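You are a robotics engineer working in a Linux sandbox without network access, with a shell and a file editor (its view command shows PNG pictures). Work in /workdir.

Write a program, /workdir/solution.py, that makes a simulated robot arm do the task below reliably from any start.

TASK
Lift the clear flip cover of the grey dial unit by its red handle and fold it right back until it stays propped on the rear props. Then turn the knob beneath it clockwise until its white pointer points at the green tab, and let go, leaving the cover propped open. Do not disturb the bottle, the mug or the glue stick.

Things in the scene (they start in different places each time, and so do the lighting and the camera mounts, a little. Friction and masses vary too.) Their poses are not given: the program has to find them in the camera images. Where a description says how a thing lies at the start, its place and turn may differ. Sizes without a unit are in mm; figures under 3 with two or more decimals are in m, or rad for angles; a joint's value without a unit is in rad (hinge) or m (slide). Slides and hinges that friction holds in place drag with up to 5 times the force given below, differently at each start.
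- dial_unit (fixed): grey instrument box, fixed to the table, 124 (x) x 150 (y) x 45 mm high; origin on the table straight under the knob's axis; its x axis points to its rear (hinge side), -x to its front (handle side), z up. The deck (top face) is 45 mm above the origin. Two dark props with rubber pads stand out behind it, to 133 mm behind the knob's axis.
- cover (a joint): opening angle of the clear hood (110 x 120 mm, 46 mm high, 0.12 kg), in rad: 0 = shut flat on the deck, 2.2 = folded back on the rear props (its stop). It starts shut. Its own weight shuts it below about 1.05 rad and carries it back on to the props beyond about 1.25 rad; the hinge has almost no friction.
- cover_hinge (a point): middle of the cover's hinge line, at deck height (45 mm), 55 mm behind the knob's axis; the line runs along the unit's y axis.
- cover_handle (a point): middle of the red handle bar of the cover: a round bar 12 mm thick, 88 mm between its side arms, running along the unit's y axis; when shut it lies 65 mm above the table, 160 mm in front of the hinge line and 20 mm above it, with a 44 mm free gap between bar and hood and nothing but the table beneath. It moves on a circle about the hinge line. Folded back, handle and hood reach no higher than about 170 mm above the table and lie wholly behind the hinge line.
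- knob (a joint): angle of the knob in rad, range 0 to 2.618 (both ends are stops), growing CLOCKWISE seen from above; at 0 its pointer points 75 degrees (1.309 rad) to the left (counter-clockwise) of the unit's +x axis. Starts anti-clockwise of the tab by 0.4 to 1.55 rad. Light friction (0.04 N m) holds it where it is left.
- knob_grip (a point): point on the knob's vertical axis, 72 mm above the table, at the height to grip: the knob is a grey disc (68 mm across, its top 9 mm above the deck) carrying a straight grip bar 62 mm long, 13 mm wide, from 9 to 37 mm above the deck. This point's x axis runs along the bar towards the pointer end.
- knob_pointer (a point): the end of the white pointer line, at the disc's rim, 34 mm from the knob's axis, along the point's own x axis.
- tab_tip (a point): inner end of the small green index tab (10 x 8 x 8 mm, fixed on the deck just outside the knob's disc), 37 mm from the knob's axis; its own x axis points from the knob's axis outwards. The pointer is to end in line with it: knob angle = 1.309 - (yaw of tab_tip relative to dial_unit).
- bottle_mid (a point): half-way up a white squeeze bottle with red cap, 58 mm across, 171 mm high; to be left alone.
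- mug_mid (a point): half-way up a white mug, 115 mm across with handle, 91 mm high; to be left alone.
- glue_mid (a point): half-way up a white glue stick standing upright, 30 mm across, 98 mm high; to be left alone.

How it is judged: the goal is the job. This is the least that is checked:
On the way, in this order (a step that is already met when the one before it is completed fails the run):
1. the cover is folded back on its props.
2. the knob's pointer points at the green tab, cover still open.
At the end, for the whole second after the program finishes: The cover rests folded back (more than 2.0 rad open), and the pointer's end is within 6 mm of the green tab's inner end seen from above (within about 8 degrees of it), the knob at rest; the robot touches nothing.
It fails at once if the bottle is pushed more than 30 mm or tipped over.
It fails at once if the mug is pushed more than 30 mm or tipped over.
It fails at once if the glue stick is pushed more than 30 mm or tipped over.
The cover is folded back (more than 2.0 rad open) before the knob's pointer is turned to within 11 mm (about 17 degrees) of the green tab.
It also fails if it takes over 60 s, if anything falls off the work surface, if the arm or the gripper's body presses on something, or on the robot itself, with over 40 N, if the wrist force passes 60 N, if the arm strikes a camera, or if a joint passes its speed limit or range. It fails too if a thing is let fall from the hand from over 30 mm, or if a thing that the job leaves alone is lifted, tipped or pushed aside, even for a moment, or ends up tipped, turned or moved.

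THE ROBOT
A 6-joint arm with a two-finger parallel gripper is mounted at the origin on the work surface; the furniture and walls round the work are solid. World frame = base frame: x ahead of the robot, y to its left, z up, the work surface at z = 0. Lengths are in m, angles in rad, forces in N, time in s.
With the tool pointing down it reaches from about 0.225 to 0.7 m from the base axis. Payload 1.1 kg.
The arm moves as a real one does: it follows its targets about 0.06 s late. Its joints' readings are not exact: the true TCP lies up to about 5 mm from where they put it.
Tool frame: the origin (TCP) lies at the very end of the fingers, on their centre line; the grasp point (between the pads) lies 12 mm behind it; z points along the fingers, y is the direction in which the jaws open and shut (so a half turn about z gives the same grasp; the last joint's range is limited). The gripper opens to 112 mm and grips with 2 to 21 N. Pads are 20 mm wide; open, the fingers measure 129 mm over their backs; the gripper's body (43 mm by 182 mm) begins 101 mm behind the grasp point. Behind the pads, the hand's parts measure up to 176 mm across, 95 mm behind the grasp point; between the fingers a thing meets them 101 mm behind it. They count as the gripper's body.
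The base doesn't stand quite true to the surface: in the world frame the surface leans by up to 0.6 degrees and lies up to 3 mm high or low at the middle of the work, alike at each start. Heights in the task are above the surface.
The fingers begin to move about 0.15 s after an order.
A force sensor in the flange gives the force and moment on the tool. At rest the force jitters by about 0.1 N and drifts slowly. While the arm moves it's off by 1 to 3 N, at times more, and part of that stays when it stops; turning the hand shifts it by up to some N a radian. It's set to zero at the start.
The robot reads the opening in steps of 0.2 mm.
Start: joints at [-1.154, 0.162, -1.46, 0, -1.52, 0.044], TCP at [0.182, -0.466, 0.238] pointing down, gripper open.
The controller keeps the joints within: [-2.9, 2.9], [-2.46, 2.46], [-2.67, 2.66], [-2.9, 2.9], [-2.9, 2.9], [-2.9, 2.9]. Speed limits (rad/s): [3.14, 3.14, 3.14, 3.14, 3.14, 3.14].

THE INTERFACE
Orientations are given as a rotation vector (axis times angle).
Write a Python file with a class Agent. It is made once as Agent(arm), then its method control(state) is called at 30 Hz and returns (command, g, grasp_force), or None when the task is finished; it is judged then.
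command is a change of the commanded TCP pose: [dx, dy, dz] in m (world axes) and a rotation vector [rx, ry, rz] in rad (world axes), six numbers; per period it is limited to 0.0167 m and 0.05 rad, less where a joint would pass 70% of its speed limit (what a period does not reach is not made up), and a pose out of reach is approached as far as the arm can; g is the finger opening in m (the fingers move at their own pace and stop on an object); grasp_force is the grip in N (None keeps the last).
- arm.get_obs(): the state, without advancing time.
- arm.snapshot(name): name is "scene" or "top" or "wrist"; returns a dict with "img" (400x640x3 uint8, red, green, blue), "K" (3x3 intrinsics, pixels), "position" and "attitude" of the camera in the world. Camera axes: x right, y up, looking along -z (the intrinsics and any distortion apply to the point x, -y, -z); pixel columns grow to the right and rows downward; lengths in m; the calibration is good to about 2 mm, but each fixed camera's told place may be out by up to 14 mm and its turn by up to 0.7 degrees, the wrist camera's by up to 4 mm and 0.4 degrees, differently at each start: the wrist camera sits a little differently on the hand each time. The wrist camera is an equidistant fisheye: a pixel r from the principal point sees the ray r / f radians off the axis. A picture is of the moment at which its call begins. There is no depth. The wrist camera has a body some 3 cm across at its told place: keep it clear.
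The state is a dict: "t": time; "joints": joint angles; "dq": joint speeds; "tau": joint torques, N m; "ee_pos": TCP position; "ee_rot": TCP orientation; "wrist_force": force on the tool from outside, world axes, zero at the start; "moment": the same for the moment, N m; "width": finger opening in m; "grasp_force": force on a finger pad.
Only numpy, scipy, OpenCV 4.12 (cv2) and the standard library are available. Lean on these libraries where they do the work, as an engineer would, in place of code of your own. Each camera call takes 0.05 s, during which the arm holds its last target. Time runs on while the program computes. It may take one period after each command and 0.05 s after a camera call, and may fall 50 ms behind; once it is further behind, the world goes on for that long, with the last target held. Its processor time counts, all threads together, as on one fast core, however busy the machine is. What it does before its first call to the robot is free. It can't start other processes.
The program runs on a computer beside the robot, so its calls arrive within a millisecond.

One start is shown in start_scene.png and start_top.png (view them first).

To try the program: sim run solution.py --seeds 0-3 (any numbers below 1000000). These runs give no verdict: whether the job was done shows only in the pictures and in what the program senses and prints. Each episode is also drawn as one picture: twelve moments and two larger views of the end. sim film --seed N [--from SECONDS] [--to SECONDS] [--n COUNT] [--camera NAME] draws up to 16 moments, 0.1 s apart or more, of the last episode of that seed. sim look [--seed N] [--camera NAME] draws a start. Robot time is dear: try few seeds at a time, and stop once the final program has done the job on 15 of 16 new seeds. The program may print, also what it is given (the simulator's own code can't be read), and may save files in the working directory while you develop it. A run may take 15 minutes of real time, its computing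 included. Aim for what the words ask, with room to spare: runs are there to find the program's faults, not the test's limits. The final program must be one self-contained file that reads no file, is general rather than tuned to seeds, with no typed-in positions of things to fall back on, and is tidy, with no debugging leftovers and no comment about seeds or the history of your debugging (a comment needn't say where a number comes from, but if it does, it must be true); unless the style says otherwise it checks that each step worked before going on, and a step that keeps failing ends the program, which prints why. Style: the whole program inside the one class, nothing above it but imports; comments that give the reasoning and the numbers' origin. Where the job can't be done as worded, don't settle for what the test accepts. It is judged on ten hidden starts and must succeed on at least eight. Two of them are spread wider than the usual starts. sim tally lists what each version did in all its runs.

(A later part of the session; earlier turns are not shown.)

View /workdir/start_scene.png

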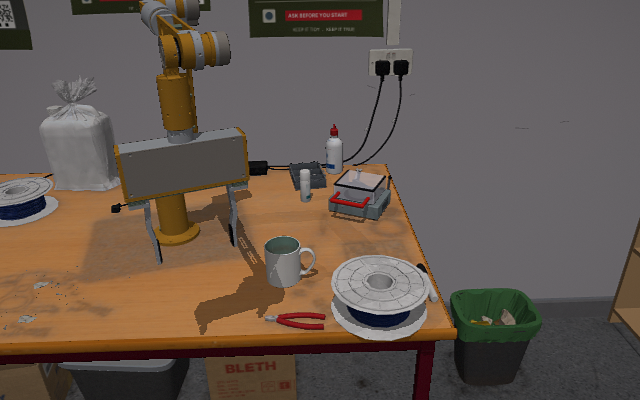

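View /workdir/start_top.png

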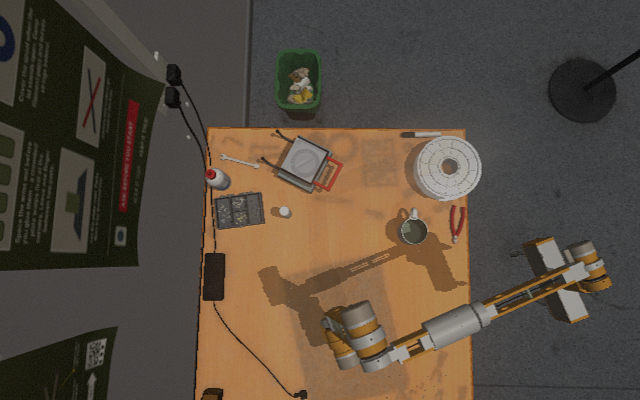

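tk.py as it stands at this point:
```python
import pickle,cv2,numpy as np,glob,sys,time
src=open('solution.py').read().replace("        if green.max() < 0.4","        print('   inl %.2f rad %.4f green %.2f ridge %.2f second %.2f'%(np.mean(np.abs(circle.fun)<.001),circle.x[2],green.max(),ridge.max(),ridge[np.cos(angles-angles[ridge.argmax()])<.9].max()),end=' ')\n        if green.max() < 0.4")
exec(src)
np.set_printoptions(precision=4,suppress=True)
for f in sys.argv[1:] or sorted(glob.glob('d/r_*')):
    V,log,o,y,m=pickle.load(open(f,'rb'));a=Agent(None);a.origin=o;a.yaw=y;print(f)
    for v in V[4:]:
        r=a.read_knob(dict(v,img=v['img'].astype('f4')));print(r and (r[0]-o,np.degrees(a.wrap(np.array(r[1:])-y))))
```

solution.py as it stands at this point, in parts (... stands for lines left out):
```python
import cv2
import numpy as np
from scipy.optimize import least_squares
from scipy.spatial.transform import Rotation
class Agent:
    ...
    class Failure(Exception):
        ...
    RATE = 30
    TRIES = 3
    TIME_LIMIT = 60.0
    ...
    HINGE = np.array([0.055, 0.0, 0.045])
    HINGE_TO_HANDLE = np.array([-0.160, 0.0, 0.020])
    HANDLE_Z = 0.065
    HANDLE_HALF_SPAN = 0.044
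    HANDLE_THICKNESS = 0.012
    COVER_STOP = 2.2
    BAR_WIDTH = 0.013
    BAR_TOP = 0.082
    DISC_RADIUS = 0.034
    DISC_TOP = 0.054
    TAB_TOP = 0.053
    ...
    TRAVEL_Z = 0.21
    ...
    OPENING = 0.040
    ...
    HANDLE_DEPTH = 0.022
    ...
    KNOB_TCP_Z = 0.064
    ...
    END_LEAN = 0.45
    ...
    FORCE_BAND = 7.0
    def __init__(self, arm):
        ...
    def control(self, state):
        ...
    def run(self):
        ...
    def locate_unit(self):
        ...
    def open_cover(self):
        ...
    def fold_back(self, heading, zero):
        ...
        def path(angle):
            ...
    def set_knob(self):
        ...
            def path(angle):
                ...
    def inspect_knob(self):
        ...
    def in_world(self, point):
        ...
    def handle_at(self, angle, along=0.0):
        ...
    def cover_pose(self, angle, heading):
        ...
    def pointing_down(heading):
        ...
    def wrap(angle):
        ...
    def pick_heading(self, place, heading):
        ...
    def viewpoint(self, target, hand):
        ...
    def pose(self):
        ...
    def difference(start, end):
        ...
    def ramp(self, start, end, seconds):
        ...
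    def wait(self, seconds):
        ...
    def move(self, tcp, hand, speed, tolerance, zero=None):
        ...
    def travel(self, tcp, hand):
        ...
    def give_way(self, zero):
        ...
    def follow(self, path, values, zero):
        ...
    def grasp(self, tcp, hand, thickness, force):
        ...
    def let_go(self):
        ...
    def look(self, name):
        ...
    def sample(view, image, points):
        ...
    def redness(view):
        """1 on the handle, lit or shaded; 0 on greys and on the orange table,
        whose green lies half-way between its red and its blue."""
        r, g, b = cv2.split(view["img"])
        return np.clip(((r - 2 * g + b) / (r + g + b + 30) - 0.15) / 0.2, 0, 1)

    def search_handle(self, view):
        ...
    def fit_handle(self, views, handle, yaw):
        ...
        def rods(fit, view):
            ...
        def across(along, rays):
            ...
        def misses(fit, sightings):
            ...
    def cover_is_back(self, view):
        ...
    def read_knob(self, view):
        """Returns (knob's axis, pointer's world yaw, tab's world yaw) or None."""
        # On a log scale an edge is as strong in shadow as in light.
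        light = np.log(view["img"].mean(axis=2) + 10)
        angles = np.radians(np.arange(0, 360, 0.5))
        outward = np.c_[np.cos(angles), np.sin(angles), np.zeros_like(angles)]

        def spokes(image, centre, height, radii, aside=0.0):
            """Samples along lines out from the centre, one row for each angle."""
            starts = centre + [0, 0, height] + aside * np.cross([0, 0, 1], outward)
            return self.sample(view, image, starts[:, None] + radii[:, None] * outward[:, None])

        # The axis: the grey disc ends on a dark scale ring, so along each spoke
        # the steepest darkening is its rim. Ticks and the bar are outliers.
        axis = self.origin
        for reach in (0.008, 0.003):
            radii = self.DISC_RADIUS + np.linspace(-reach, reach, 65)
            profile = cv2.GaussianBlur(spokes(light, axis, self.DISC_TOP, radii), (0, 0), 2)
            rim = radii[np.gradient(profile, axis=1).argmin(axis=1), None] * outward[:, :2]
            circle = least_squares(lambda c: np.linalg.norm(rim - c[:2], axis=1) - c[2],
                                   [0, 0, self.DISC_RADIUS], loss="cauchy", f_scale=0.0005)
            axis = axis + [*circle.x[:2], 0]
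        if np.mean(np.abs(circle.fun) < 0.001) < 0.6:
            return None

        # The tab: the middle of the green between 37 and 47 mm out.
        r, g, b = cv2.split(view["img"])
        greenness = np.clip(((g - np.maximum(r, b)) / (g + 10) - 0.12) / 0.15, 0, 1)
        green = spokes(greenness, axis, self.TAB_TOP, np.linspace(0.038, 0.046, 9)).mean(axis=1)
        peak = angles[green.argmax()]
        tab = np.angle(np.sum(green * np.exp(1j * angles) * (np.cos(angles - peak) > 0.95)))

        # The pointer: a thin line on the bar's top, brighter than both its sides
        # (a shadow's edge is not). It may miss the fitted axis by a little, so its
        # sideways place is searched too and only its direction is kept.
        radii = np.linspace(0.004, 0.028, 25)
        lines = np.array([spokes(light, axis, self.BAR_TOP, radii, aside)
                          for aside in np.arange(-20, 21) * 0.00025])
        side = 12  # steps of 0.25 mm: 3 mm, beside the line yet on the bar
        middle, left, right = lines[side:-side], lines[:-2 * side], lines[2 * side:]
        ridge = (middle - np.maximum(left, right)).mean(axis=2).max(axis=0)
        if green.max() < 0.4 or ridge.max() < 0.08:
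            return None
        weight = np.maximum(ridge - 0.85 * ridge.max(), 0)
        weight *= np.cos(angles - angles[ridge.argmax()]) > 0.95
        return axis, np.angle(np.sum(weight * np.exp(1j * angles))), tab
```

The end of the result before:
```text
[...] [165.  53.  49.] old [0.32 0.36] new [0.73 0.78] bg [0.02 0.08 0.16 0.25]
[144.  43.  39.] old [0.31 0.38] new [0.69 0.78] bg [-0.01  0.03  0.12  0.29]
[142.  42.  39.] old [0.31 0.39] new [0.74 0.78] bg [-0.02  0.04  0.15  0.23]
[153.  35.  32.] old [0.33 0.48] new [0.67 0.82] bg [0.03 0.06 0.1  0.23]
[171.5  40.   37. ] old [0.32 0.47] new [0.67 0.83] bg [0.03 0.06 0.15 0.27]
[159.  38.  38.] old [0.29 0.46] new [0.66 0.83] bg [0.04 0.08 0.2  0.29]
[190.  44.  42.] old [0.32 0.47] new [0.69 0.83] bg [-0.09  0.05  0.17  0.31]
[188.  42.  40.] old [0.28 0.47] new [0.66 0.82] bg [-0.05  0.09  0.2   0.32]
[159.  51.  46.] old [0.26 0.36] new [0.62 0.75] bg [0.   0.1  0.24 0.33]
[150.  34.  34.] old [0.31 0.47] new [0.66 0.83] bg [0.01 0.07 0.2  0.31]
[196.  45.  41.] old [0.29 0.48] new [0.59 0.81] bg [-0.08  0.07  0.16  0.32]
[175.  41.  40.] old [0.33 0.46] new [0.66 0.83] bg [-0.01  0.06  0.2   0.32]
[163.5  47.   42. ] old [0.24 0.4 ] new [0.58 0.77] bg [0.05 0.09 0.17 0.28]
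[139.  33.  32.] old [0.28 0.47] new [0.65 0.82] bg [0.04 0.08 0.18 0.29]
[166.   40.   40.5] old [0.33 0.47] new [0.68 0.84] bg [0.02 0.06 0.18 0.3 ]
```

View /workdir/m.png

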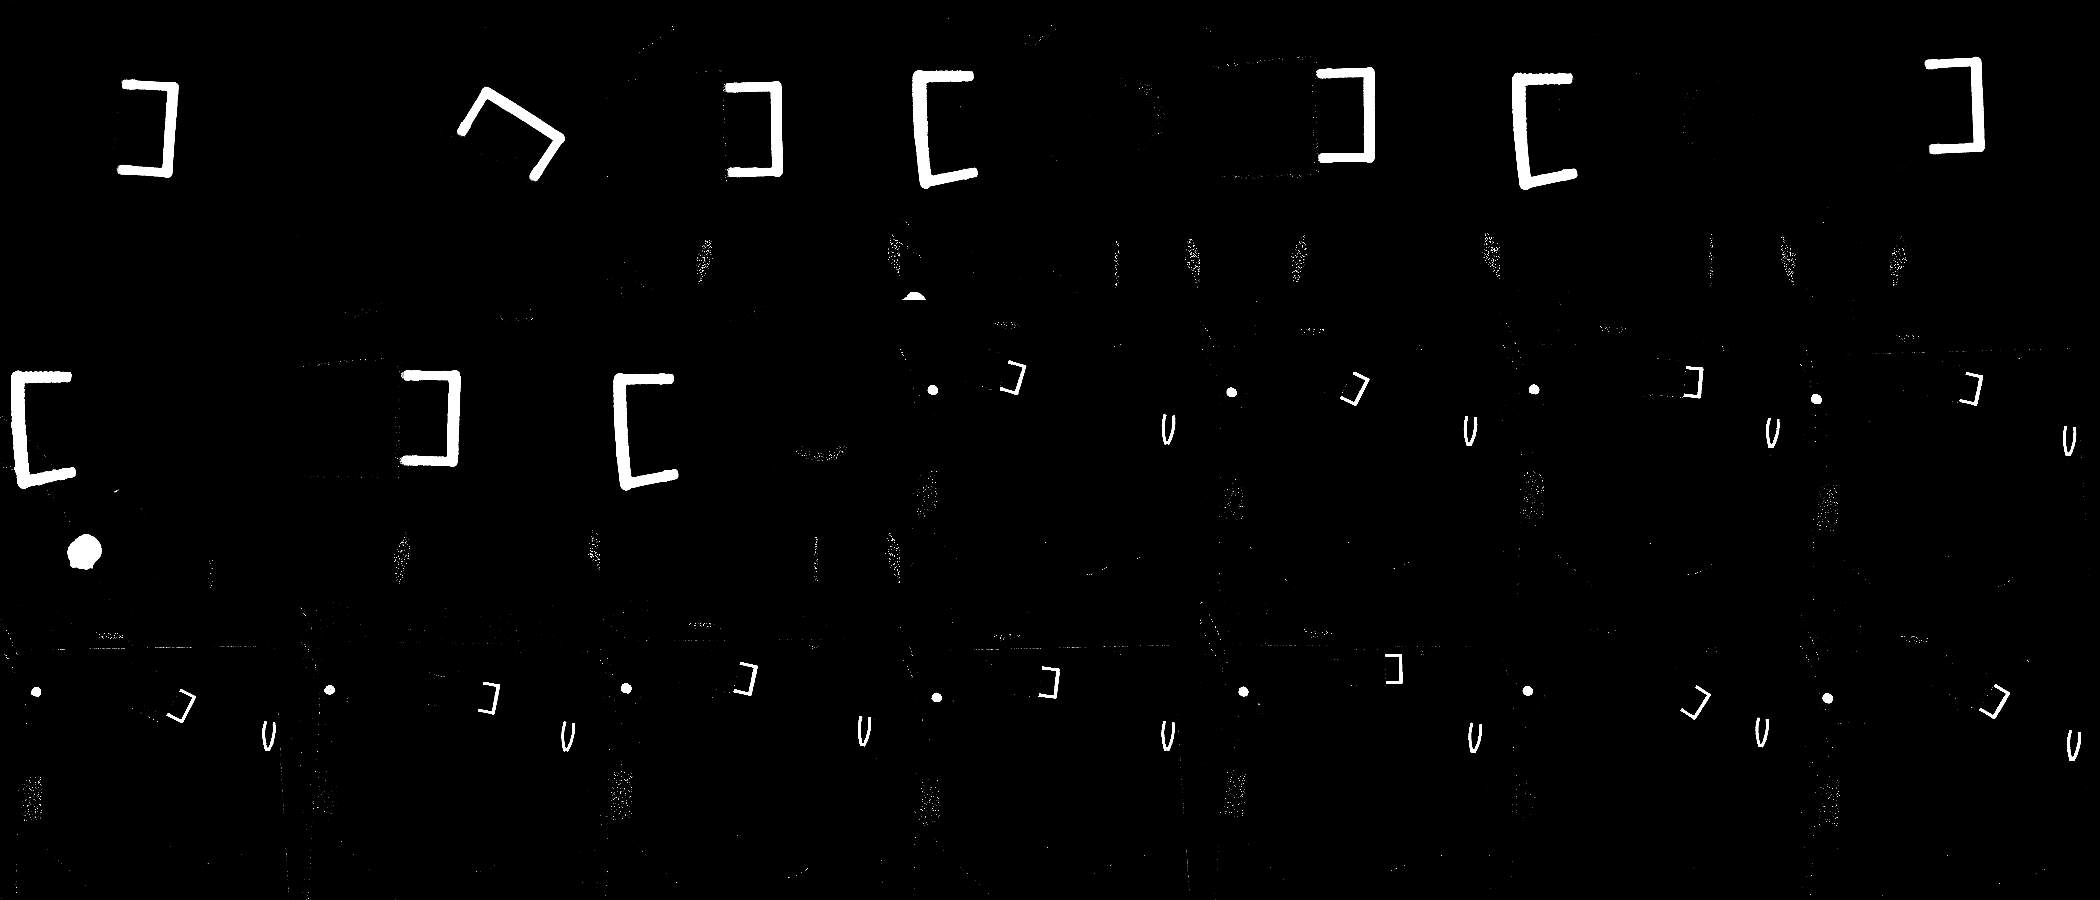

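```bash
cd /workdir; python3 - <<'E'
s=open('solution.py').read()
def rep(a,b):
    global s
    assert s.count(a)==1,a
    s=s.replace(a,b)
rep('''        """1 on the handle, lit or shaded; 0 on greys and on the orange table,
        whose green lies half-way between its red and its blue."""
        r, g, b = cv2.split(view["img"])
        return np.clip(((r - 2 * g + b) / (r + g + b + 30) - 0.15) / 0.2, 0, 1)
''','''        """1 on the handle; 0 on greys and on the orange table, whose green lies
        half-way between its red and its blue."""
        r, g, b = cv2.split(view["img"])
        # Dividing by the colour's strength leaves the hue, which shade and haze
        # hardly change: the handle measures 0.6 to 0.85, the table under 0.2.
        strength = np.maximum(r, np.maximum(g, b)) - np.minimum(r, np.minimum(g, b))
        hue = (r - 2 * g + b) / (strength + 0.05 * (r + g + b) + 10)
        return np.clip((hue - 0.3) / 0.2, 0, 1)
''')
rep('''        # The tab: the middle of the green between 37 and 47 mm out.
''','''        # The tab: the middle of the greenest stretch of the ring it stands on.
''')
rep('''        greenness = np.clip(((g - np.maximum(r, b)) / (g + 10) - 0.12) / 0.15, 0, 1)
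''','''        greenness = (g - (r + b) / 2) / (g + 30)
''')
rep('''        peak = angles[green.argmax()]
        tab = np.angle(np.sum(green * np.exp(1j * angles) * (np.cos(angles - peak) > 0.95)))
''','''        green -= np.median(green)
''')
rep('''        if green.max() < 0.4 or ridge.max() < 0.08:
            return None
        weight = np.maximum(ridge - 0.85 * ridge.max(), 0)
        weight *= np.cos(angles - angles[ridge.argmax()]) > 0.95
        return axis, np.angle(np.sum(weight * np.exp(1j * angles))), tab
''','''        # Both stand out by about 0.3 in an ordinary picture.
        if green.max() < 0.1 or ridge.max() < 0.08:
            return None
        return axis, peak(ridge, 0.85), peak(green, 0.5)
''')
rep('''        # The axis: the grey''','''        def peak(values, share):
            """Mean angle of the highest peak's part above this share of its height."""
            weight = np.maximum(values - share * values.max(), 0)
            weight *= np.cos(angles - angles[values.argmax()]) > 0.95
            return np.angle(np.sum(weight * np.exp(1j * angles)))

        # The axis: the grey''')
open('solution.py','w').write(s)
E
sed -i 's/green.max() < 0.4/green.max() < 0.1/g' tk.py; sed -i 's/V\[4:\]/V[5:7]/' tk.py; python3 tk.py d/r_24* d/r_25*
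cat > ts.py <<'E'
import pickle,cv2,numpy as np,glob
from solution import Agent
np.set_printoptions(precision=1,suppress=True)
rng=np.random.default_rng(0)
D={'none':lambda i:i,'haze':lambda i:i*.65+70,'dark':lambda i:i*.4+rng.normal(0,2,i.shape),'bright':lambda i:i*1.45,'warm':lambda i:i*[1.12,1,.8],'cool':lambda i:i*[.85,1,1.15],'mag':lambda i:i*[1.06,.94,1.06],'blur':lambda i:cv2.GaussianBlur(i,(0,0),1.2)+rng.normal(0,4,i.shape)}
for f in sorted(glob.glob('d/r_*')):
    V,log,o,y0,m=pickle.load(open(f,'rb'));print(f)
    for k,d in D.items():
        a=Agent(None);W=[dict(v,img=np.clip(d(v['img'].astype('f4')),0,255).astype('f4')) for v in V]
        sc,h,y=a.search_handle(W[0]);r=a.fit_handle(W[1:4],h,y);out=[k,round(sc,2),r[0]*1e3,bool(r[3])]
        if o is not None:
            a.origin=o;a.yaw=y0;out+=[bool(a.cover_is_back(W[4])),bool(a.cover_is_back(W[3]))]
            for w in W[5:7]:
                q=a.read_knob(w);out.append(q and np.degrees(a.wrap(np.array(q[1:])-y0)))
        print('  ',*out)
E
python3 ts.py
```

```text
d/r_240647.pkl
   inl 0.98 rad 0.0336 green 0.35 ridge 0.36 second 0.04 (array([-0.0018, -0.0003,  0.    ]), array([ 69.8873, -11.6632]))
   inl 0.98 rad 0.0336 green 0.35 ridge 0.36 second 0.02 (array([-0.0018, -0.0003,  0.    ]), array([-11.353 , -11.6961]))
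d/r_241346.pkl
   inl 0.98 rad 0.0335 green 0.36 ridge 0.40 second 0.07 (array([-0.0018,  0.0006,  0.    ]), array([67.2114, 27.203 ]))
   inl 0.98 rad 0.0335 green 0.36 ridge 0.42 second 0.04 (array([-0.0018,  0.0006,  0.    ]), array([27.646 , 27.0937]))
d/r_247379.pkl
   inl 0.99 rad 0.0333 green 0.34 ridge 0.38 second 0.01 (array([-0.0013, -0.    ,  0.    ]), array([65.4614,  6.1466]))
   inl 0.98 rad 0.0333 green 0.34 ridge 0.36 second 0.02 (array([-0.0013, -0.    ,  0.    ]), array([6.5321, 6.2315]))
d/r_254970.pkl
   inl 0.96 rad 0.0333 green 0.36 ridge 0.32 second 0.03 (array([-0.0026,  0.0004,  0.    ]), array([62.0703, -6.6042]))
   inl 0.94 rad 0.0333 green 0.36 ridge 0.31 second 0.04 (array([-0.0025,  0.0004,  0.    ]), array([-6.0272, -6.3955]))
d/r_230796.pkl
   none 0.97 [ 548.8 -115.9   69.7] True
   haze 0.96 [ 548.8 -115.9   70.1] True
   dark 0.95 [ 548.9 -115.9   70.5] True
   bright 0.97 [ 548.8 -115.9   69.7] True
   warm 0.97 [ 548.8 -115.9   70. ] True
   cool 0.97 [ 548.8 -115.9   69.5] True
   mag 0.7 [ 347. -195.   65.] False
   blur 0.94 [ 548.7 -115.9   69.7] True
d/r_240647.pkl
   none 0.96 [463.6 -10.   67.3] True True False [ 69.9 -11.7] [-11.4 -11.7]
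   haze 0.97 [463.6 -10.   67.3] True True False [ 69.9 -11.5] [-11.3 -11.6]
   dark 0.96 [463.6 -10.   67.1] True True False [ 70.  -11.5] [-11.5 -11.7]
   bright 0.96 [463.6 -10.   67.3] True True False [ 69.7 -11.7] [-11.4 -11.7]
   warm 0.97 [463.6 -10.   67.3] True True False [ 69.9 -11.7] [-11.3 -11.7]
   cool 0.96 [463.6 -10.   67.4] True True False [ 69.9 -11.7] [-11.4 -11.7]
   mag 0.76 [ 323.  -162.3   49.3] False True True [ 69.9 -11.7] [-11.4 -11.7]
   blur 0.91 [463.7  -9.8  67.1] True True False [ 69.9 -11.8] [-11.5 -11.6]
d/r_241346.pkl
   none 0.98 [ 420.5 -157.9   65.6] True True False [67.2 27.2] [27.6 27.1]
   haze 0.98 [ 420.4 -157.9   65.7] True True False [67.2 27.2] [27.7 27.1]
   dark 0.97 [ 420.4 -157.8   65.2] True True False [67.2 27.2] [27.8 27.3]
   bright 0.98 [ 420.5 -157.9   65.6] True True False [67.  27.2] [27.5 27.1]
   warm 0.98 [ 420.5 -157.9   65.5] True True False [67.2 27.2] [27.6 27.1]
   cool 0.98 [ 420.5 -157.9   65.7] True True False [67.2 27.2] [27.6 27.1]
   mag 0.7 [ 374.3 -186.   389.1] False True True [67.2 27.2] [27.6 27.1]
   blur 0.96 [ 420.5 -157.9   65. ] True True False [67.3 27.3] [27.8 27. ]
d/r_247379.pkl
   none 0.97 [493.2 106.4  67.4] True True False [65.5  6.1] [6.5 6.2]
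   haze 0.98 [493.2 106.4  67.4] True True False [65.5  6. ] [6.5 6.1]
   dark 0.98 [493.2 106.4  67.1] True True False [65.4  5.9] [6.6 6.2]
   bright 0.97 [493.2 106.4  67.4] True True False [65.4  6.2] [6.5 6.3]
   warm 0.98 [493.2 106.4  67.3] True True False [65.5  6.1] [6.5 6.2]
   cool 0.97 [493.2 106.4  67.4] True True False [65.5  6.2] [6.5 6.2]
   mag 0.49 [ 317. -210.   65.] False True True [65.5  6.2] [6.5 6.3]
   blur 0.94 [493.2 106.5  68.1] True True False [65.4  6.1] [6.7 6.4]
d/r_254970.pkl
   none 0.97 [ 494.2 -126.    68.8] True True False [62.1 -6.6] [-6.  -6.4]
   haze 0.97 [ 494.2 -126.    69. ] True True False [62.1 -6.4] [-6.  -6.2]
   dark 0.96 [ 494.3 -126.1   68.7] True True False [62.1 -6.5] [-5.9 -6.3]
   bright 0.96 [ 494.2 -126.    68.8] True True False [61.2 -6.6] [-7.1 -6.4]
   warm 0.97 [ 494.2 -126.    68.9] True True False [62.1 -6.6] [-6.  -6.4]
   cool 0.97 [ 494.2 -126.    68.8] True True False [62.1 -6.6] [-6.  -6.4]
   mag 0.68 [ 466.1 -112.   385. ] False True False [62.1 -6.6] [-6.  -6.4]
   blur 0.91 [ 494.2 -126.    68.4] True True False [62.2 -6.4] [-6.4 -6.3]
```

```bash
cd /workdir; python3 - <<'E'
s=open('solution.py').read()
a='''        # Dividing by the colour's'''
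s=s.replace(a,'''        # Most of a picture is grey or table, so its median shows any colour cast.
        g = g * np.median(((r + b + 2) / (2 * g + 2))[::8, ::8])
'''+a)
open('solution.py','w').write(s)
E
python3 ts.py | grep -E "mag|none"; cat solution.py; sim run solution.py --seeds 100-103
```

```text
   none 0.97 [ 548.8 -115.9   69.7] True
   mag 0.97 [ 548.8 -115.9   69.7] True
   none 0.96 [463.6 -10.   67.3] True True False [ 69.9 -11.7] [-11.4 -11.7]
   mag 0.96 [463.6 -10.   67.3] True True False [ 69.9 -11.7] [-11.4 -11.7]
   none 0.98 [ 420.5 -157.9   65.6] True True False [67.2 27.2] [27.6 27.1]
   mag 0.98 [ 420.5 -157.9   65.6] True True False [67.2 27.2] [27.6 27.1]
   none 0.97 [493.2 106.4  67.4] True True False [65.5  6.1] [6.5 6.2]
   mag 0.97 [493.2 106.4  67.4] True True False [65.5  6.2] [6.5 6.3]
   none 0.97 [ 494.2 -126.    68.8] True True False [62.1 -6.6] [-6.  -6.4]
   mag 0.96 [ 494.2 -126.    68.8] True True False [62.1 -6.6] [-6.  -6.4]
import cv2
import numpy as np
from scipy.optimize import least_squares
from scipy.spatial.transform import Rotation


class Agent:
    """Folds the dial unit's cover back, then turns its knob to the green tab.

    The job is one generator that yields a pose change per control period.
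    Positions are kept in the frame that the arm's own readings give, and are
    measured with the wrist camera, so the arm's 5 mm absolute error drops out.
    """

    class Failure(Exception):
        """A step that keeps failing; its text says why."""

    RATE = 30
    TRIES = 3
    TIME_LIMIT = 60.0

    # Sizes from the task, in the unit's frame (x to the rear, z up).
    HINGE = np.array([0.055, 0.0, 0.045])
    HINGE_TO_HANDLE = np.array([-0.160, 0.0, 0.020])
    HANDLE_Z = 0.065
    HANDLE_HALF_SPAN = 0.044
    HANDLE_THICKNESS = 0.012
    COVER_STOP = 2.2
    BAR_WIDTH = 0.013
    BAR_TOP = 0.082
    DISC_RADIUS = 0.034
    DISC_TOP = 0.054
    TAB_TOP = 0.053

    # Finger tips pass 40 mm over the bottle and the open cover (both 170 mm).
    TRAVEL_Z = 0.21
    # 14 mm of play on each side of either bar, while the inner finger's back
    # (29 mm out) stays well inside the 44 mm gap between handle and hood.
    OPENING = 0.040
    # The round handle turns between the pads and may roll towards their tips,
    # so it is taken deeper than the usual 12 mm.
    HANDLE_DEPTH = 0.022
    # Finger tips 10 mm over the disc, which leaves 18 mm of bar between the pads.
    KNOB_TCP_Z = 0.064
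    # The hand ends leaning towards the unit's front: its 182 mm wide body then
    # overhangs the folded handle by 40 mm, not 91, and keeps off the wall.
    END_LEAN = 0.45
    # The force sensor is off by up to 3 N in motion and shifts by some N as the
    # hand turns. Smaller loads are left to the arm's own springiness.
    FORCE_BAND = 7.0

    def __init__(self, arm):
        self.arm = arm
        self.state = None
        self.opening = 0.11
        self.grip_force = 8.0
        self.mount_error = np.zeros(3)  # of the wrist camera, tool frame
        self.origin = None              # of the unit
        self.yaw = None
        self.job = self.run()

    def control(self, state):
        self.state = state
        try:
            return next(self.job), self.opening, self.grip_force
        except StopIteration:
            return None
        except self.Failure as reason:
            print(f"Gave up: {reason}")
            return None

    # ------------------------------------------------------------- the job

    def run(self):
        yield from self.locate_unit()
        yield from self.open_cover()
        yield from self.set_knob()

    def locate_unit(self):
        """Find the handle from overhead, then measure it from close by."""
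        for _ in range(self.TRIES):
            score, handle, yaw = self.search_handle(self.look("top"))
            yield from self.wait(0.1)
            if score > 0.6:  # a handle in full view scores over 0.9
                break
        else:
            raise self.Failure("the overhead camera shows no red handle")

        for _ in range(self.TRIES):
            # Turning the hand between views moves the camera's mounting error
            # round with it, which separates that error from the handle's place.
            heading = self.pick_heading(handle, yaw + np.pi / 2)
            views = []
            for turn in (-1.0, 1.0, 0.0):
                hand = self.pointing_down(heading + turn)
                yield from self.travel(self.viewpoint(handle, hand), hand)
                views.append(self.look("wrist"))
            handle, yaw, mount_error, good = self.fit_handle(views, handle, yaw)
            yield from self.wait(0.1)
            if good:
                self.yaw = yaw
                self.mount_error = self.mount_error + mount_error
                self.origin = handle - Rotation.from_euler("z", yaw).apply(
                    self.HINGE + self.HINGE_TO_HANDLE)
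                return
        raise self.Failure("the wrist camera's views do not fit the handle")

    def open_cover(self):
        heading = self.pick_heading(self.handle_at(0.0), self.yaw + np.pi / 2)
        for _ in range(self.TRIES):
            tcp, hand = self.cover_pose(0.0, heading)
            zero = yield from self.grasp(tcp, hand, self.HANDLE_THICKNESS, 8.0)
            if zero is not None:
                yield from self.fold_back(heading, zero)
            yield from self.let_go()
            upright = self.pointing_down(heading)
            yield from self.travel(self.viewpoint(self.origin, upright), upright)
            if self.cover_is_back(self.look("wrist")):
                return
        raise self.Failure("the cover does not stay on its props")

    def fold_back(self, heading, zero):
        """Carry the held handle round the hinge until the props take it."""
        def path(angle):
            return self.cover_pose(angle, heading)

        # 0.1 rad short of the stop is 16 mm, more than the errors add up to.
        near = self.COVER_STOP - 0.1
        if not (yield from self.follow(path, self.ramp(0.0, near, 6.0), zero)):
            return
        yield from self.wait(0.4)
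        # Go on at 16 mm/s until the props push back with 3 N, so that the cover
        # is set down and not dropped. The swing has shifted the sensor's zero.
        zero = self.state["wrist_force"]
        angles = np.arange(near, self.COVER_STOP + 0.1, 0.1 / self.RATE)
        for a, b in zip(angles, angles[1:]):
            step = self.difference(path(a), path(b))
            against = (zero - self.state["wrist_force"]) @ step[:3]
            if against > 3.0 * np.linalg.norm(step[:3]):
                break
            yield step

    def set_knob(self):
        """Look, turn by the error seen, let go, and look again."""
        for attempt in range(self.TRIES + 1):
            axis, pointer, tab = yield from self.inspect_knob()
            turn = self.wrap(tab - pointer)
            # Aim for a third of the 8 degrees allowed. A correction needs up to 15 s;
            # with no time or tries left, 5 degrees (3 mm at the tab) will do.
            last = attempt == self.TRIES or self.state["t"] > self.TIME_LIMIT - 15
            if abs(turn) < np.radians(5 if last else 2.5):
                break
            if last:
                raise self.Failure(f"the pointer is {np.degrees(turn):.0f} degrees off the tab")
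            # The last joint is nearest 0 half-way through the turn.
            heading = self.pick_heading(axis, pointer + turn / 2) - turn / 2
            tcp = np.array([*axis[:2], self.origin[2] + self.KNOB_TCP_Z])

            def path(angle):
                return tcp, self.pointing_down(heading + angle)

            # The full 21 N across 20 mm pads passes 0.4 N m, twice the worst drag.
            zero = yield from self.grasp(*path(0.0), self.BAR_WIDTH, 21.0)
            if zero is not None:
                yield from self.follow(path, self.ramp(0.0, turn, 0.8 + 1.4 * abs(turn)), zero)
                yield from self.wait(0.3)
            yield from self.let_go()
        if not self.cover_is_back(self.look("wrist")):
            raise self.Failure("the cover is no longer on its props")
        print(f"Done: cover open, pointer {abs(np.degrees(turn)):.1f} degrees from the tab")

    def inspect_knob(self):
        """Read the knob from above; another view moves the hand's shadow."""
        heading = self.pick_heading(self.origin, self.yaw + np.pi / 2)
        for turn in (0.0, 0.4, -0.4):
            hand = self.pointing_down(heading + turn)
            yield from self.travel(self.viewpoint(self.origin, hand), hand)
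            reading = self.read_knob(self.look("wrist"))
            yield from self.wait(0.1)
            if reading is not None:
                return reading
        raise self.Failure("the pointer and the tab cannot be made out")

    # ------------------------------------------------------------ geometry

    def in_world(self, point):
        return self.origin + Rotation.from_euler("z", self.yaw).apply(point)

    def handle_at(self, angle, along=0.0):
        """A point on the handle bar's axis with the cover open by this angle."""
        arm = Rotation.from_euler("y", angle).apply(self.HINGE_TO_HANDLE)
        return self.in_world(self.HINGE + arm + np.multiply.outer(along, [0, 1, 0]))

    def cover_pose(self, angle, heading):
        """TCP pose that holds the handle; the bar itself serves as a pivot."""
        hinge_axis = np.array([-np.sin(self.yaw), np.cos(self.yaw), 0.0])
        # Upright at first, over the mug's side; leaning only past the top.
        lean = self.END_LEAN * np.clip((angle - 1.0) / (self.COVER_STOP - 1.0), 0, 1) ** 2
        hand = Rotation.from_rotvec(-lean * hinge_axis) * self.pointing_down(heading)
        return self.handle_at(angle) + hand.apply([0, 0, self.HANDLE_DEPTH]), hand

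    @staticmethod
    def pointing_down(heading):
        """Tool orientation with z straight down and x at this world yaw."""
        return Rotation.from_euler("xz", [np.pi, heading])

    @staticmethod
    def wrap(angle):
        return (angle + np.pi) % (2 * np.pi) - np.pi

    def pick_heading(self, place, heading):
        """Of a heading and its half turn, the one with the last joint nearer 0."""
        bearing = np.arctan2(place[1], place[0])
        return bearing + self.wrap(2 * (heading - bearing)) / 2

    def viewpoint(self, target, hand):
        """TCP position that puts the wrist camera straight over the target."""
        # The snapshots put the camera 76 mm along tool x and 19 mm against y.
        return np.array([*target[:2], self.TRAVEL_Z]) - hand.apply([0.076, -0.019, 0])

    # -------------------------------------------------------------- motion

    def pose(self):
        return self.state["ee_pos"], Rotation.from_rotvec(self.state["ee_rot"])

    @staticmethod
    def difference(start, end):
        return np.r_[end[0] - start[0], (end[1] * start[1].inv()).as_rotvec()]

    def ramp(self, start, end, seconds):
        """Minimum-jerk values from start to end, one per period."""
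        u = np.linspace(0, 1, int(seconds * self.RATE) + 2)
        return start + (end - start) * u ** 3 * (10 - 15 * u + 6 * u ** 2)

    def wait(self, seconds):
        for _ in range(round(seconds * self.RATE)):
            yield np.zeros(6)

    def move(self, tcp, hand, speed, tolerance, zero=None):
        """Move straight at this mean speed. Given the force sensor's zero, stop
        at a touch. Returns whether the pose was reached."""
        for _ in range(self.TRIES):
            gap = self.difference(self.pose(), (tcp, hand))
            distance, turn = np.linalg.norm(gap[:3]), np.linalg.norm(gap[3:])
            if distance < tolerance and turn < 5 * tolerance:
                return True
            # Turn the long way round if the short way would wind the last joint
            # past a half turn. It follows the base's swing and opposes the yaw.
            here = self.state["ee_pos"]
            swing = np.arctan2(tcp[1], tcp[0]) - np.arctan2(here[1], here[0])
            if turn > 1 and abs(self.state["joints"][5] + swing - gap[5]) > np.pi:
                gap[3:] *= 1 - 2 * np.pi / turn
                turn = 2 * np.pi - turn
            # A mean of 0.75 rad/s peaks just under the 0.05 rad per period allowed;
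            # the last term keeps the acceleration under 2 m/s^2.
            seconds = max(distance / speed, turn / 0.75, 0.2, 1.8 * distance ** 0.5)
            for share in np.diff(self.ramp(0, 1, seconds)):
                if zero is not None and np.linalg.norm(self.state["wrist_force"] - zero) > 8:
                    return False
                yield gap * share
            yield from self.wait(0.25)
        return np.linalg.norm(self.state["ee_pos"] - tcp) < 2 * tolerance

    def travel(self, tcp, hand):
        """Move through free space; 0.25 m/s peaks just under the step allowed."""
        if not (yield from self.move(tcp, hand, speed=0.25, tolerance=0.005)):
            raise self.Failure(f"the arm cannot reach {np.round(tcp, 3)}")

    def give_way(self, zero):
        """A step that yields to the force beyond the sensor's error."""
        force = self.state["wrist_force"] - zero
        size = np.linalg.norm(force)
        # 1 mm/s per N is slow enough to be stable with the arm's 0.06 s lag.
        speed = min(0.001 * max(size - self.FORCE_BAND, 0.0), 0.02)
        return np.r_[force / max(size, 1e-6) * speed / self.RATE, 0, 0, 0]

    def follow(self, path, values, zero):
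        """Follow path(value) compliantly; False if the grip is lost or it jams."""
        for a, b in zip(values, values[1:]):
            # 30 N is half the wrist's limit; 6 mm is half of either bar.
            if (np.linalg.norm(self.state["wrist_force"] - zero) > 30
                    or self.state["width"] < 0.006):
                return False
            yield self.difference(path(a), path(b)) + self.give_way(zero)
        return True

    def grasp(self, tcp, hand, thickness, force):
        """Come down on a bar, the last 45 mm by feel, and close on it. Returns the
        force sensor's zero for this pose, or None if the bar is not in the hand."""
        self.opening, self.grip_force = self.OPENING, force
        yield from self.travel(np.array([*tcp[:2], self.TRAVEL_Z]), hand)
        yield from self.travel(tcp + [0, 0, 0.045], hand)
        zero = self.state["wrist_force"]
        if not (yield from self.move(tcp, hand, speed=0.035, tolerance=0.0015, zero=zero)):
            return None
        zero = self.state["wrist_force"]
        self.opening = 0.0
        for _ in range(self.RATE):
            yield self.give_way(zero)
        return zero if abs(self.state["width"] - thickness) < 0.004 else None

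    def let_go(self):
        """Open, and draw the fingers out along their length to travel height."""
        self.opening = self.OPENING
        yield from self.wait(0.7)
        tcp, hand = self.pose()
        back = -hand.apply([0, 0, 1])
        yield from self.travel(tcp + back * max(self.TRAVEL_Z - tcp[2], 0.04) / back[2], hand)

    # -------------------------------------------------------------- vision

    def look(self, name):
        shot = self.arm.snapshot(name)
        view = dict(shot, fisheye=name == "wrist", hand=self.pose()[1],
                    img=shot["img"].astype(np.float32))
        if view["fisheye"]:
            view["position"] = shot["position"] + view["hand"].apply(self.mount_error)
        return view

    @staticmethod
    def sample(view, image, points):
        """The image's values at a 2-D array of world points."""
        rays = Rotation.from_rotvec(view["attitude"]).inv().apply(
            points.reshape(-1, 3) - view["position"]) * [1, -1, -1]
        if view["fisheye"]:
            radius = np.hypot(rays[:, 0], rays[:, 1]) + 1e-12
            scale = np.arctan2(radius, rays[:, 2]) / radius
        else:
            scale = 1 / rays[:, 2]
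        pixels = rays[:, :2] * scale[:, None] * np.diag(view["K"])[:2] + view["K"][:2, 2]
        pixels = pixels.reshape(*points.shape[:2], 2).astype(np.float32)
        return cv2.remap(image, pixels, None, cv2.INTER_LINEAR)

    @staticmethod
    def redness(view):
        """1 on the handle; 0 on greys and on the orange table, whose green lies
        half-way between its red and its blue."""
        r, g, b = cv2.split(view["img"])
        # Most of a picture is grey or table, so its median shows any colour cast.
        g = g * np.median(((r + b + 2) / (2 * g + 2))[::8, ::8])
        # Dividing by the colour's strength leaves the hue, which shade and haze
        # hardly change: the handle measures 0.6 to 0.85, the table under 0.2.
        strength = np.maximum(r, np.maximum(g, b)) - np.minimum(r, np.minimum(g, b))
        hue = (r - 2 * g + b) / (strength + 0.05 * (r + g + b) + 10)
        return np.clip((hue - 0.3) / 0.2, 0, 1)

    def search_handle(self, view):
        """Match the handle's U shape over all that the arm can reach; the shape
        tells it from other red things. Returns (score, middle, unit's yaw)."""
        cell, half = 0.003, 25
        x, y = np.meshgrid(np.arange(-0.1, 0.8, cell), np.arange(-0.75, 0.75, cell))
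        plane = np.dstack([x, y, np.full_like(x, self.HANDLE_Z)])
        red = cv2.GaussianBlur(self.sample(view, self.redness(view), plane), (0, 0), 1)
        nearby = cv2.sqrBoxFilter(red, -1, (2 * half + 1,) * 2, normalize=False)
        nearby = nearby[half:-half, half:-half]
        a, b = np.meshgrid(*[np.arange(-half, half + 1) * cell] * 2)
        best = (0.0, None, None)
        for yaw in np.radians(np.arange(0, 360, 5)):
            u = a * np.cos(yaw) + b * np.sin(yaw)
            v = np.abs(b * np.cos(yaw) - a * np.sin(yaw))
            bar = (np.abs(u) < 0.006) & (v < self.HANDLE_HALF_SPAN + 0.004)
            arms = (u > 0) & (u < 0.05) & (np.abs(v - self.HANDLE_HALF_SPAN) < 0.004)
            shape = cv2.GaussianBlur((bar | arms).astype(np.float32), (0, 0), 1)
            # Dice overlap: 1 for a perfect match, and 0 where nothing is red.
            overlap = 2 * cv2.matchTemplate(red, shape, cv2.TM_CCORR)
            _, score, _, (col, row) = cv2.minMaxLoc(overlap / (nearby + np.sum(shape ** 2)))
            if score > best[0]:
                best = (score, plane[row + half, col + half], yaw)
        return best

    def fit_handle(self, views, handle, yaw):
        """Fit the centre lines of the bar and its arms to the wrist views.
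        Returns (middle, unit's yaw, camera's mounting error, fit is good)."""
        # Points on the three rods, clear of the corners and of the hood.
        points = np.array([[0, y, 0] for y in np.linspace(-0.024, 0.024, 13)]
                          + [[x, side * self.HANDLE_HALF_SPAN, 0] for side in (1, -1)
                             for x in np.linspace(0.014, 0.034, 6)])
        directions = np.array([[0, 1, 0]] * 13 + [[1, 0, 0]] * 12)

        def rods(fit, view):
            """The rods' points from the camera, and their directions."""
            turn = Rotation.from_euler("z", fit[3])
            camera = view["position"] + view["hand"].apply([*fit[4:], 0])
            return turn.apply(points) + fit[:3] - camera, turn.apply(directions)

        def across(along, rays):
            normals = np.cross(along, rays)
            return normals / np.linalg.norm(normals, axis=1, keepdims=True)

        def misses(fit, sightings):
            out = []
            for view, (seen, found) in zip(views, sightings):
                rays, along = rods(fit, view)
                out.append(np.sum(rays * across(along, seen), axis=1)[found])
            # Weak pulls keep the fit defined when little of the handle is found.
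            return np.r_[np.concatenate(out), 0.01 * (fit - start)]

        fit = start = np.r_[handle, yaw, 0, 0]
        # The first sweeps span the overhead camera's error: 14 mm plus 0.7
        # degrees over its 1.3 m, and the arm's 5 mm.
        for reach in (0.04, 0.025, 0.012, 0.012):
            offsets = np.linspace(-reach, reach, 81)
            sightings = []
            for view in views:
                rays, along = rods(fit, view)
                normals = across(along, rays)
                lines = view["position"] + rays[:, None] + offsets[:, None] * normals[:, None]
                red = self.sample(view, self.redness(view), lines)
                width = red.mean(axis=1) * 2 * reach
                middle = red @ offsets / (red.sum(axis=1) + 1e-9)
                sightings.append((rays + middle[:, None] * normals,
                                  (width > 0.005) & (width < 0.016)))
            result = least_squares(misses, fit, args=(sightings,), loss="soft_l1", f_scale=0.0005)
            fit = result.x
        good = (all(found.mean() > 0.7 for _, found in sightings)
                and np.std(result.fun) < 0.001 and abs(fit[2] - self.HANDLE_Z) < 0.018)
        return fit[:3], fit[3], np.r_[fit[4:], 0], good

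    def cover_is_back(self, view):
        """Whether the red bar shows within 0.1 rad (16 mm) of its place at the stop."""
        along = np.linspace(-0.035, 0.035, 15)
        points = np.array([self.handle_at(self.COVER_STOP + d, along)
                           for d in np.linspace(-0.1, 0.1, 21)])
        return np.mean(self.sample(view, self.redness(view), points).max(axis=0) > 0.5) > 0.6

    def read_knob(self, view):
        """Returns (knob's axis, pointer's world yaw, tab's world yaw) or None."""
        # On a log scale an edge is as strong in shadow as in light.
        light = np.log(view["img"].mean(axis=2) + 10)
        angles = np.radians(np.arange(0, 360, 0.5))
        outward = np.c_[np.cos(angles), np.sin(angles), np.zeros_like(angles)]

        def spokes(image, centre, height, radii, aside=0.0):
            """Samples along lines out from the centre, one row for each angle."""
            starts = centre + [0, 0, height] + aside * np.cross([0, 0, 1], outward)
            return self.sample(view, image, starts[:, None] + radii[:, None] * outward[:, None])

        def peak(values, share):
            """Mean angle of the highest peak's part above this share of its height."""
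            weight = np.maximum(values - share * values.max(), 0)
            weight *= np.cos(angles - angles[values.argmax()]) > 0.95
            return np.angle(np.sum(weight * np.exp(1j * angles)))

        # The axis: the grey disc ends on a dark scale ring, so along each spoke
        # the steepest darkening is its rim. Ticks and the bar are outliers.
        axis = self.origin
        for reach in (0.008, 0.003):
            radii = self.DISC_RADIUS + np.linspace(-reach, reach, 65)
            profile = cv2.GaussianBlur(spokes(light, axis, self.DISC_TOP, radii), (0, 0), 2)
            rim = radii[np.gradient(profile, axis=1).argmin(axis=1), None] * outward[:, :2]
            circle = least_squares(lambda c: np.linalg.norm(rim - c[:2], axis=1) - c[2],
                                   [0, 0, self.DISC_RADIUS], loss="cauchy", f_scale=0.0005)
            axis = axis + [*circle.x[:2], 0]
        if np.mean(np.abs(circle.fun) < 0.001) < 0.6:
            return None

        # The tab: the middle of the greenest stretch of the ring it stands on.
        r, g, b = cv2.split(view["img"])
        greenness = (g - (r + b) / 2) / (g + 30)
        green = spokes(greenness, axis, self.TAB_TOP, np.linspace(0.038, 0.046, 9)).mean(axis=1)
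        green -= np.median(green)

        # The pointer: a thin line on the bar's top, brighter than both its sides
        # (a shadow's edge is not). It may miss the fitted axis by a little, so its
        # sideways place is searched too and only its direction is kept.
        radii = np.linspace(0.004, 0.028, 25)
        lines = np.array([spokes(light, axis, self.BAR_TOP, radii, aside)
                          for aside in np.arange(-20, 21) * 0.00025])
        side = 12  # steps of 0.25 mm: 3 mm, beside the line yet on the bar
        middle, left, right = lines[side:-side], lines[:-2 * side], lines[2 * side:]
        ridge = (middle - np.maximum(left, right)).mean(axis=2).max(axis=0)
        # Both stand out by about 0.3 in an ordinary picture.
        if green.max() < 0.1 or ridge.max() < 0.08:
            return None
        return axis, peak(ridge, 0.85), peak(green, 0.5)
seed 100: ran (32.84 s, 0.11 s of it while the program computed)
  peaks (forces smoothed over 0.04 s; joint_speed as a share of its limit): {'wrist_N': 7.94, 'joint_speed': 0.54}
  printed:
    Done: cover open, pointer 0.5 degrees from the tab
seed 101: ran (34.83 s, 0.09 s of it while the program computed)
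  peaks (forces smoothed over 0.04 s; joint_speed as a share of its limit): {'wrist_N': 8.17, 'joint_speed': 0.5}
  printed:
    Done: cover open, pointer 0.4 degrees from the tab
seed 102: ran (34.46 s, 0.09 s of it while the program computed)
  peaks (forces smoothed over 0.04 s; joint_speed as a share of its limit): {'wrist_N': 7.62, 'joint_speed': 0.52}
  printed:
    Done: cover open, pointer 0.5 degrees from the tab
seed 103: ran (33.22 s, 0.16 s of it while the program computed)
  peaks (forces smoothed over 0.04 s; joint_speed as a share of its limit): {'wrist_N': 10.27, 'joint_speed': 0.52}
  printed:
    Done: cover open, pointer 0.5 degrees from the tab
seed 100 drawn, picture: /workdir/pics/film_13_100.png
seed 101 drawn, picture: /workdir/pics/film_13_101.png
seed 102 drawn, picture: /workdir/pics/film_13_102.png
seed 103 drawn, picture: /workdir/pics/film_13_103.png
4 run
```

```bash
cd /workdir; python3 - <<'E'
s=open('solution.py').read()
def rep(a,b):
    global s
    assert s.count(a)==1,a
    s=s.replace(a,b)
rep('''        """Whether the red bar shows within 0.1 rad (16 mm) of its place at the stop."""
        along = np.linspace(-0.035, 0.035, 15)
        points = np.array([self.handle_at(self.COVER_STOP + d, along)
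                           for d in np.linspace(-0.1, 0.1, 21)])
''','''        """Whether the red bar shows within 15 mm of its place at the stop. That far
        past its balance, a free cover can rest only on the props."""
        bar = self.handle_at(self.COVER_STOP, np.linspace(-0.035, 0.035, 15))
        rear = np.array([np.cos(self.yaw), np.sin(self.yaw), 0.0])
        points = np.array([bar + shift * rear for shift in np.linspace(-0.015, 0.015, 11)])
''')
rep("# Upright at first, over the mug's side; leaning only past the top.","# Upright while low, to stay clear of things in front; leaning from 1 rad on.")
rep("measured with the wrist camera, so the arm's 5 mm absolute error drops out.","measured with the wrist camera, so most of the arm's 5 mm error drops out.")
rep('''        good = (all(''','''        # A sound fit misses by about 0.2 mm and is a few mm off the known height.
        good = (all(''')
open('solution.py','w').write(s)
E
python3 ts.py | awk '{print}' | grep -c "True True False"; sim run solution.py --seeds 200-203 | grep -v drawn
```

```text
32
seed 200: ran (33.96 s, 0.19 s of it while the program computed)
  peaks (forces smoothed over 0.04 s; joint_speed as a share of its limit): {'wrist_N': 8.82, 'joint_speed': 0.51}
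  printed:
    Done: cover open, pointer 0.6 degrees from the tab
seed 201: ran (34.9 s)
  peaks (forces smoothed over 0.04 s; joint_speed as a share of its limit): {'wrist_N': 9.14, 'joint_speed': 0.51}
  printed:
    Done: cover open, pointer 0.5 degrees from the tab
seed 202: ran (33.64 s, 0.11 s of it while the program computed)
  peaks (forces smoothed over 0.04 s; joint_speed as a share of its limit): {'wrist_N': 8.53, 'joint_speed': 0.51}
  printed:
    Done: cover open, pointer 0.3 degrees from the tab
seed 203: ran (34.35 s, 0.12 s of it while the program computed)
  peaks (forces smoothed over 0.04 s; joint_speed as a share of its limit): {'wrist_N': 8.73, 'joint_speed': 0.51}
  printed:
    Done: cover open, pointer 0.5 degrees from the tab
4 run
```

```bash
cd /workdir; sim run solution.py --seeds 204-215 | grep -v -e drawn -e printed; sim tally; ls pics | grep _2[01]
```

```text
seed 204: ran (37.94 s, 0.11 s of it while the program computed)
  peaks (forces smoothed over 0.04 s; joint_speed as a share of its limit): {'wrist_N': 10.44, 'joint_speed': 0.52}
    Done: cover open, pointer 0.5 degrees from the tab
seed 205: ran (38.08 s, 0.11 s of it while the program computed)
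  peaks (forces smoothed over 0.04 s; joint_speed as a share of its limit): {'wrist_N': 8.63, 'joint_speed': 0.51}
    Done: cover open, pointer 0.0 degrees from the tab
seed 206: ran (33.57 s, 0.17 s of it while the program computed)
  peaks (forces smoothed over 0.04 s; joint_speed as a share of its limit): {'wrist_N': 9.32, 'joint_speed': 0.51}
    Done: cover open, pointer 0.5 degrees from the tab
seed 207: ran (38.33 s, 0.07 s of it while the program computed)
  peaks (forces smoothed over 0.04 s; joint_speed as a share of its limit): {'wrist_N': 8.35, 'joint_speed': 0.52}
    Done: cover open, pointer 0.3 degrees from the tab
seed 208: ran (33.5 s, 0.1 s of it while the program computed)
  peaks (forces smoothed over 0.04 s; joint_speed as a share of its limit): {'wrist_N': 9.53, 'joint_speed': 0.51}
    Done: cover open, pointer 0.1 degrees from the tab
seed 209: ran (33.36 s, 0.09 s of it while the program computed)
  peaks (forces smoothed over 0.04 s; joint_speed as a share of its limit): {'wrist_N': 9.96, 'joint_speed': 0.52}
    Done: cover open, pointer 0.0 degrees from the tab
seed 210: ran (33.71 s, 0.07 s of it while the program computed)
  peaks (forces smoothed over 0.04 s; joint_speed as a share of its limit): {'wrist_N': 10.42, 'joint_speed': 0.52}
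    Done: cover open, pointer 0.7 degrees from the tab
seed 211: ran (35.09 s, 0.09 s of it while the program computed)
  peaks (forces smoothed over 0.04 s; joint_speed as a share of its limit): {'wrist_N': 10.87, 'joint_speed': 0.51}
    Done: cover open, pointer 0.8 degrees from the tab
seed 212: ran (33.86 s, 0.09 s of it while the program computed)
  peaks (forces smoothed over 0.04 s; joint_speed as a share of its limit): {'wrist_N': 8.48, 'joint_speed': 0.52}
    Done: cover open, pointer 0.3 degrees from the tab
seed 213: ran (38.43 s, 0.12 s of it while the program computed)
  peaks (forces smoothed over 0.04 s; joint_speed as a share of its limit): {'wrist_N': 10.08, 'joint_speed': 0.55}
    Done: cover open, pointer 0.8 degrees from the tab
seed 214: ran (34.72 s, 0.08 s of it while the program computed)
  peaks (forces smoothed over 0.04 s; joint_speed as a share of its limit): {'wrist_N': 10.36, 'joint_speed': 0.51}
    Done: cover open, pointer 0.2 degrees from the tab
seed 215: ran (34.15 s, 0.12 s of it while the program computed)
  peaks (forces smoothed over 0.04 s; joint_speed as a share of its limit): {'wrist_N': 9.49, 'joint_speed': 0.51}
    Done: cover open, pointer 0.3 degrees from the tab
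12 run
version 1, probe.py: 1 runs, on seeds 1; peak wrist force 3 N, highest fall 0 mm, largest shift of a thing to be left alone 0 mm
version 2, probe2.py: 2 runs, on seeds 2-3; peak wrist force 1 N, highest fall 0 mm, largest shift of a thing to be left alone 0 mm
version 3, dbg.py: 1 runs, on seeds 1; peak wrist force 8 N, highest fall 0 mm, largest shift of a thing to be left alone 0 mm
version 4, dbg.py: 2 runs, on seeds 2-3; peak wrist force 10 N, highest fall 0 mm, largest shift of a thing to be left alone 0 mm
version 5, dbg.py: 3 runs, on seeds 1,9-10; peak wrist force 10 N, highest fall 0 mm, largest shift of a thing to be left alone 0 mm
version 6, solution.py: 4 runs, on seeds 100-103; peak wrist force 10 N, highest fall 0 mm, largest shift of a thing to be left alone 0 mm
version 7, solution.py as it stands: 16 runs, on seeds 200-215; peak wrist force 11 N, highest fall 0 mm, largest shift of a thing to be left alone 0 mm
film_17_200.png
film_17_201.png
film_17_202.png
film_17_203.png
film_29_204.png
film_29_205.png
film_29_206.png
film_29_207.png
film_29_208.png
film_29_209.png
film_29_210.png
film_29_211.png
film_29_212.png
film_29_213.png
film_29_214.png
film_29_215.png
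```

```bash
cd /workdir; python3 -c "
import cv2,glob,numpy as np
fs=sorted(glob.glob('pics/film_*_2[01][0-9].png'),key=lambda f:f[-7:])
ims=[cv2.resize(cv2.imread(f)[790:920,130:360],None,fx=2.1,fy=2.1,interpolation=cv2.INTER_CUBIC) for f in fs]
cv2.imwrite('m.png',np.vstack([np.hstack(ims[i*4:i*4+4]) for i in range(4)]))"
```

View /workdir/m.png

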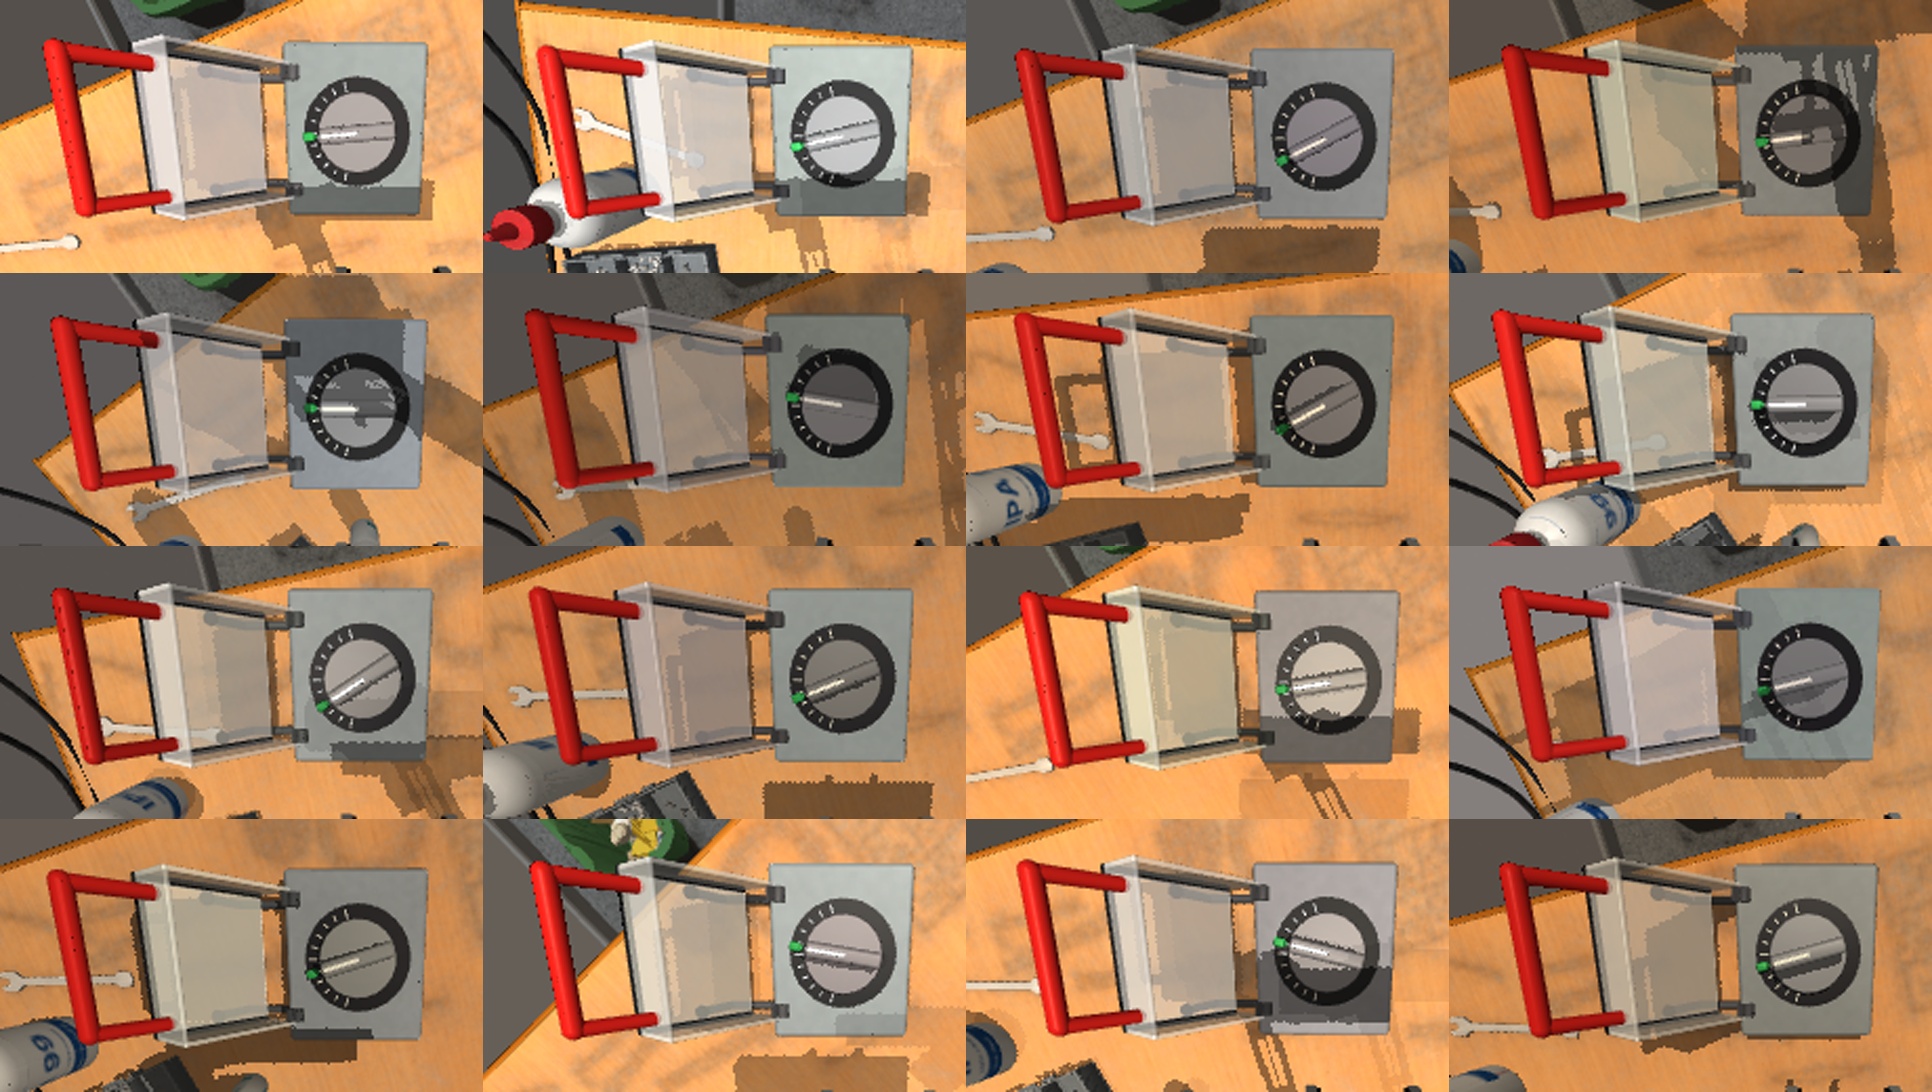

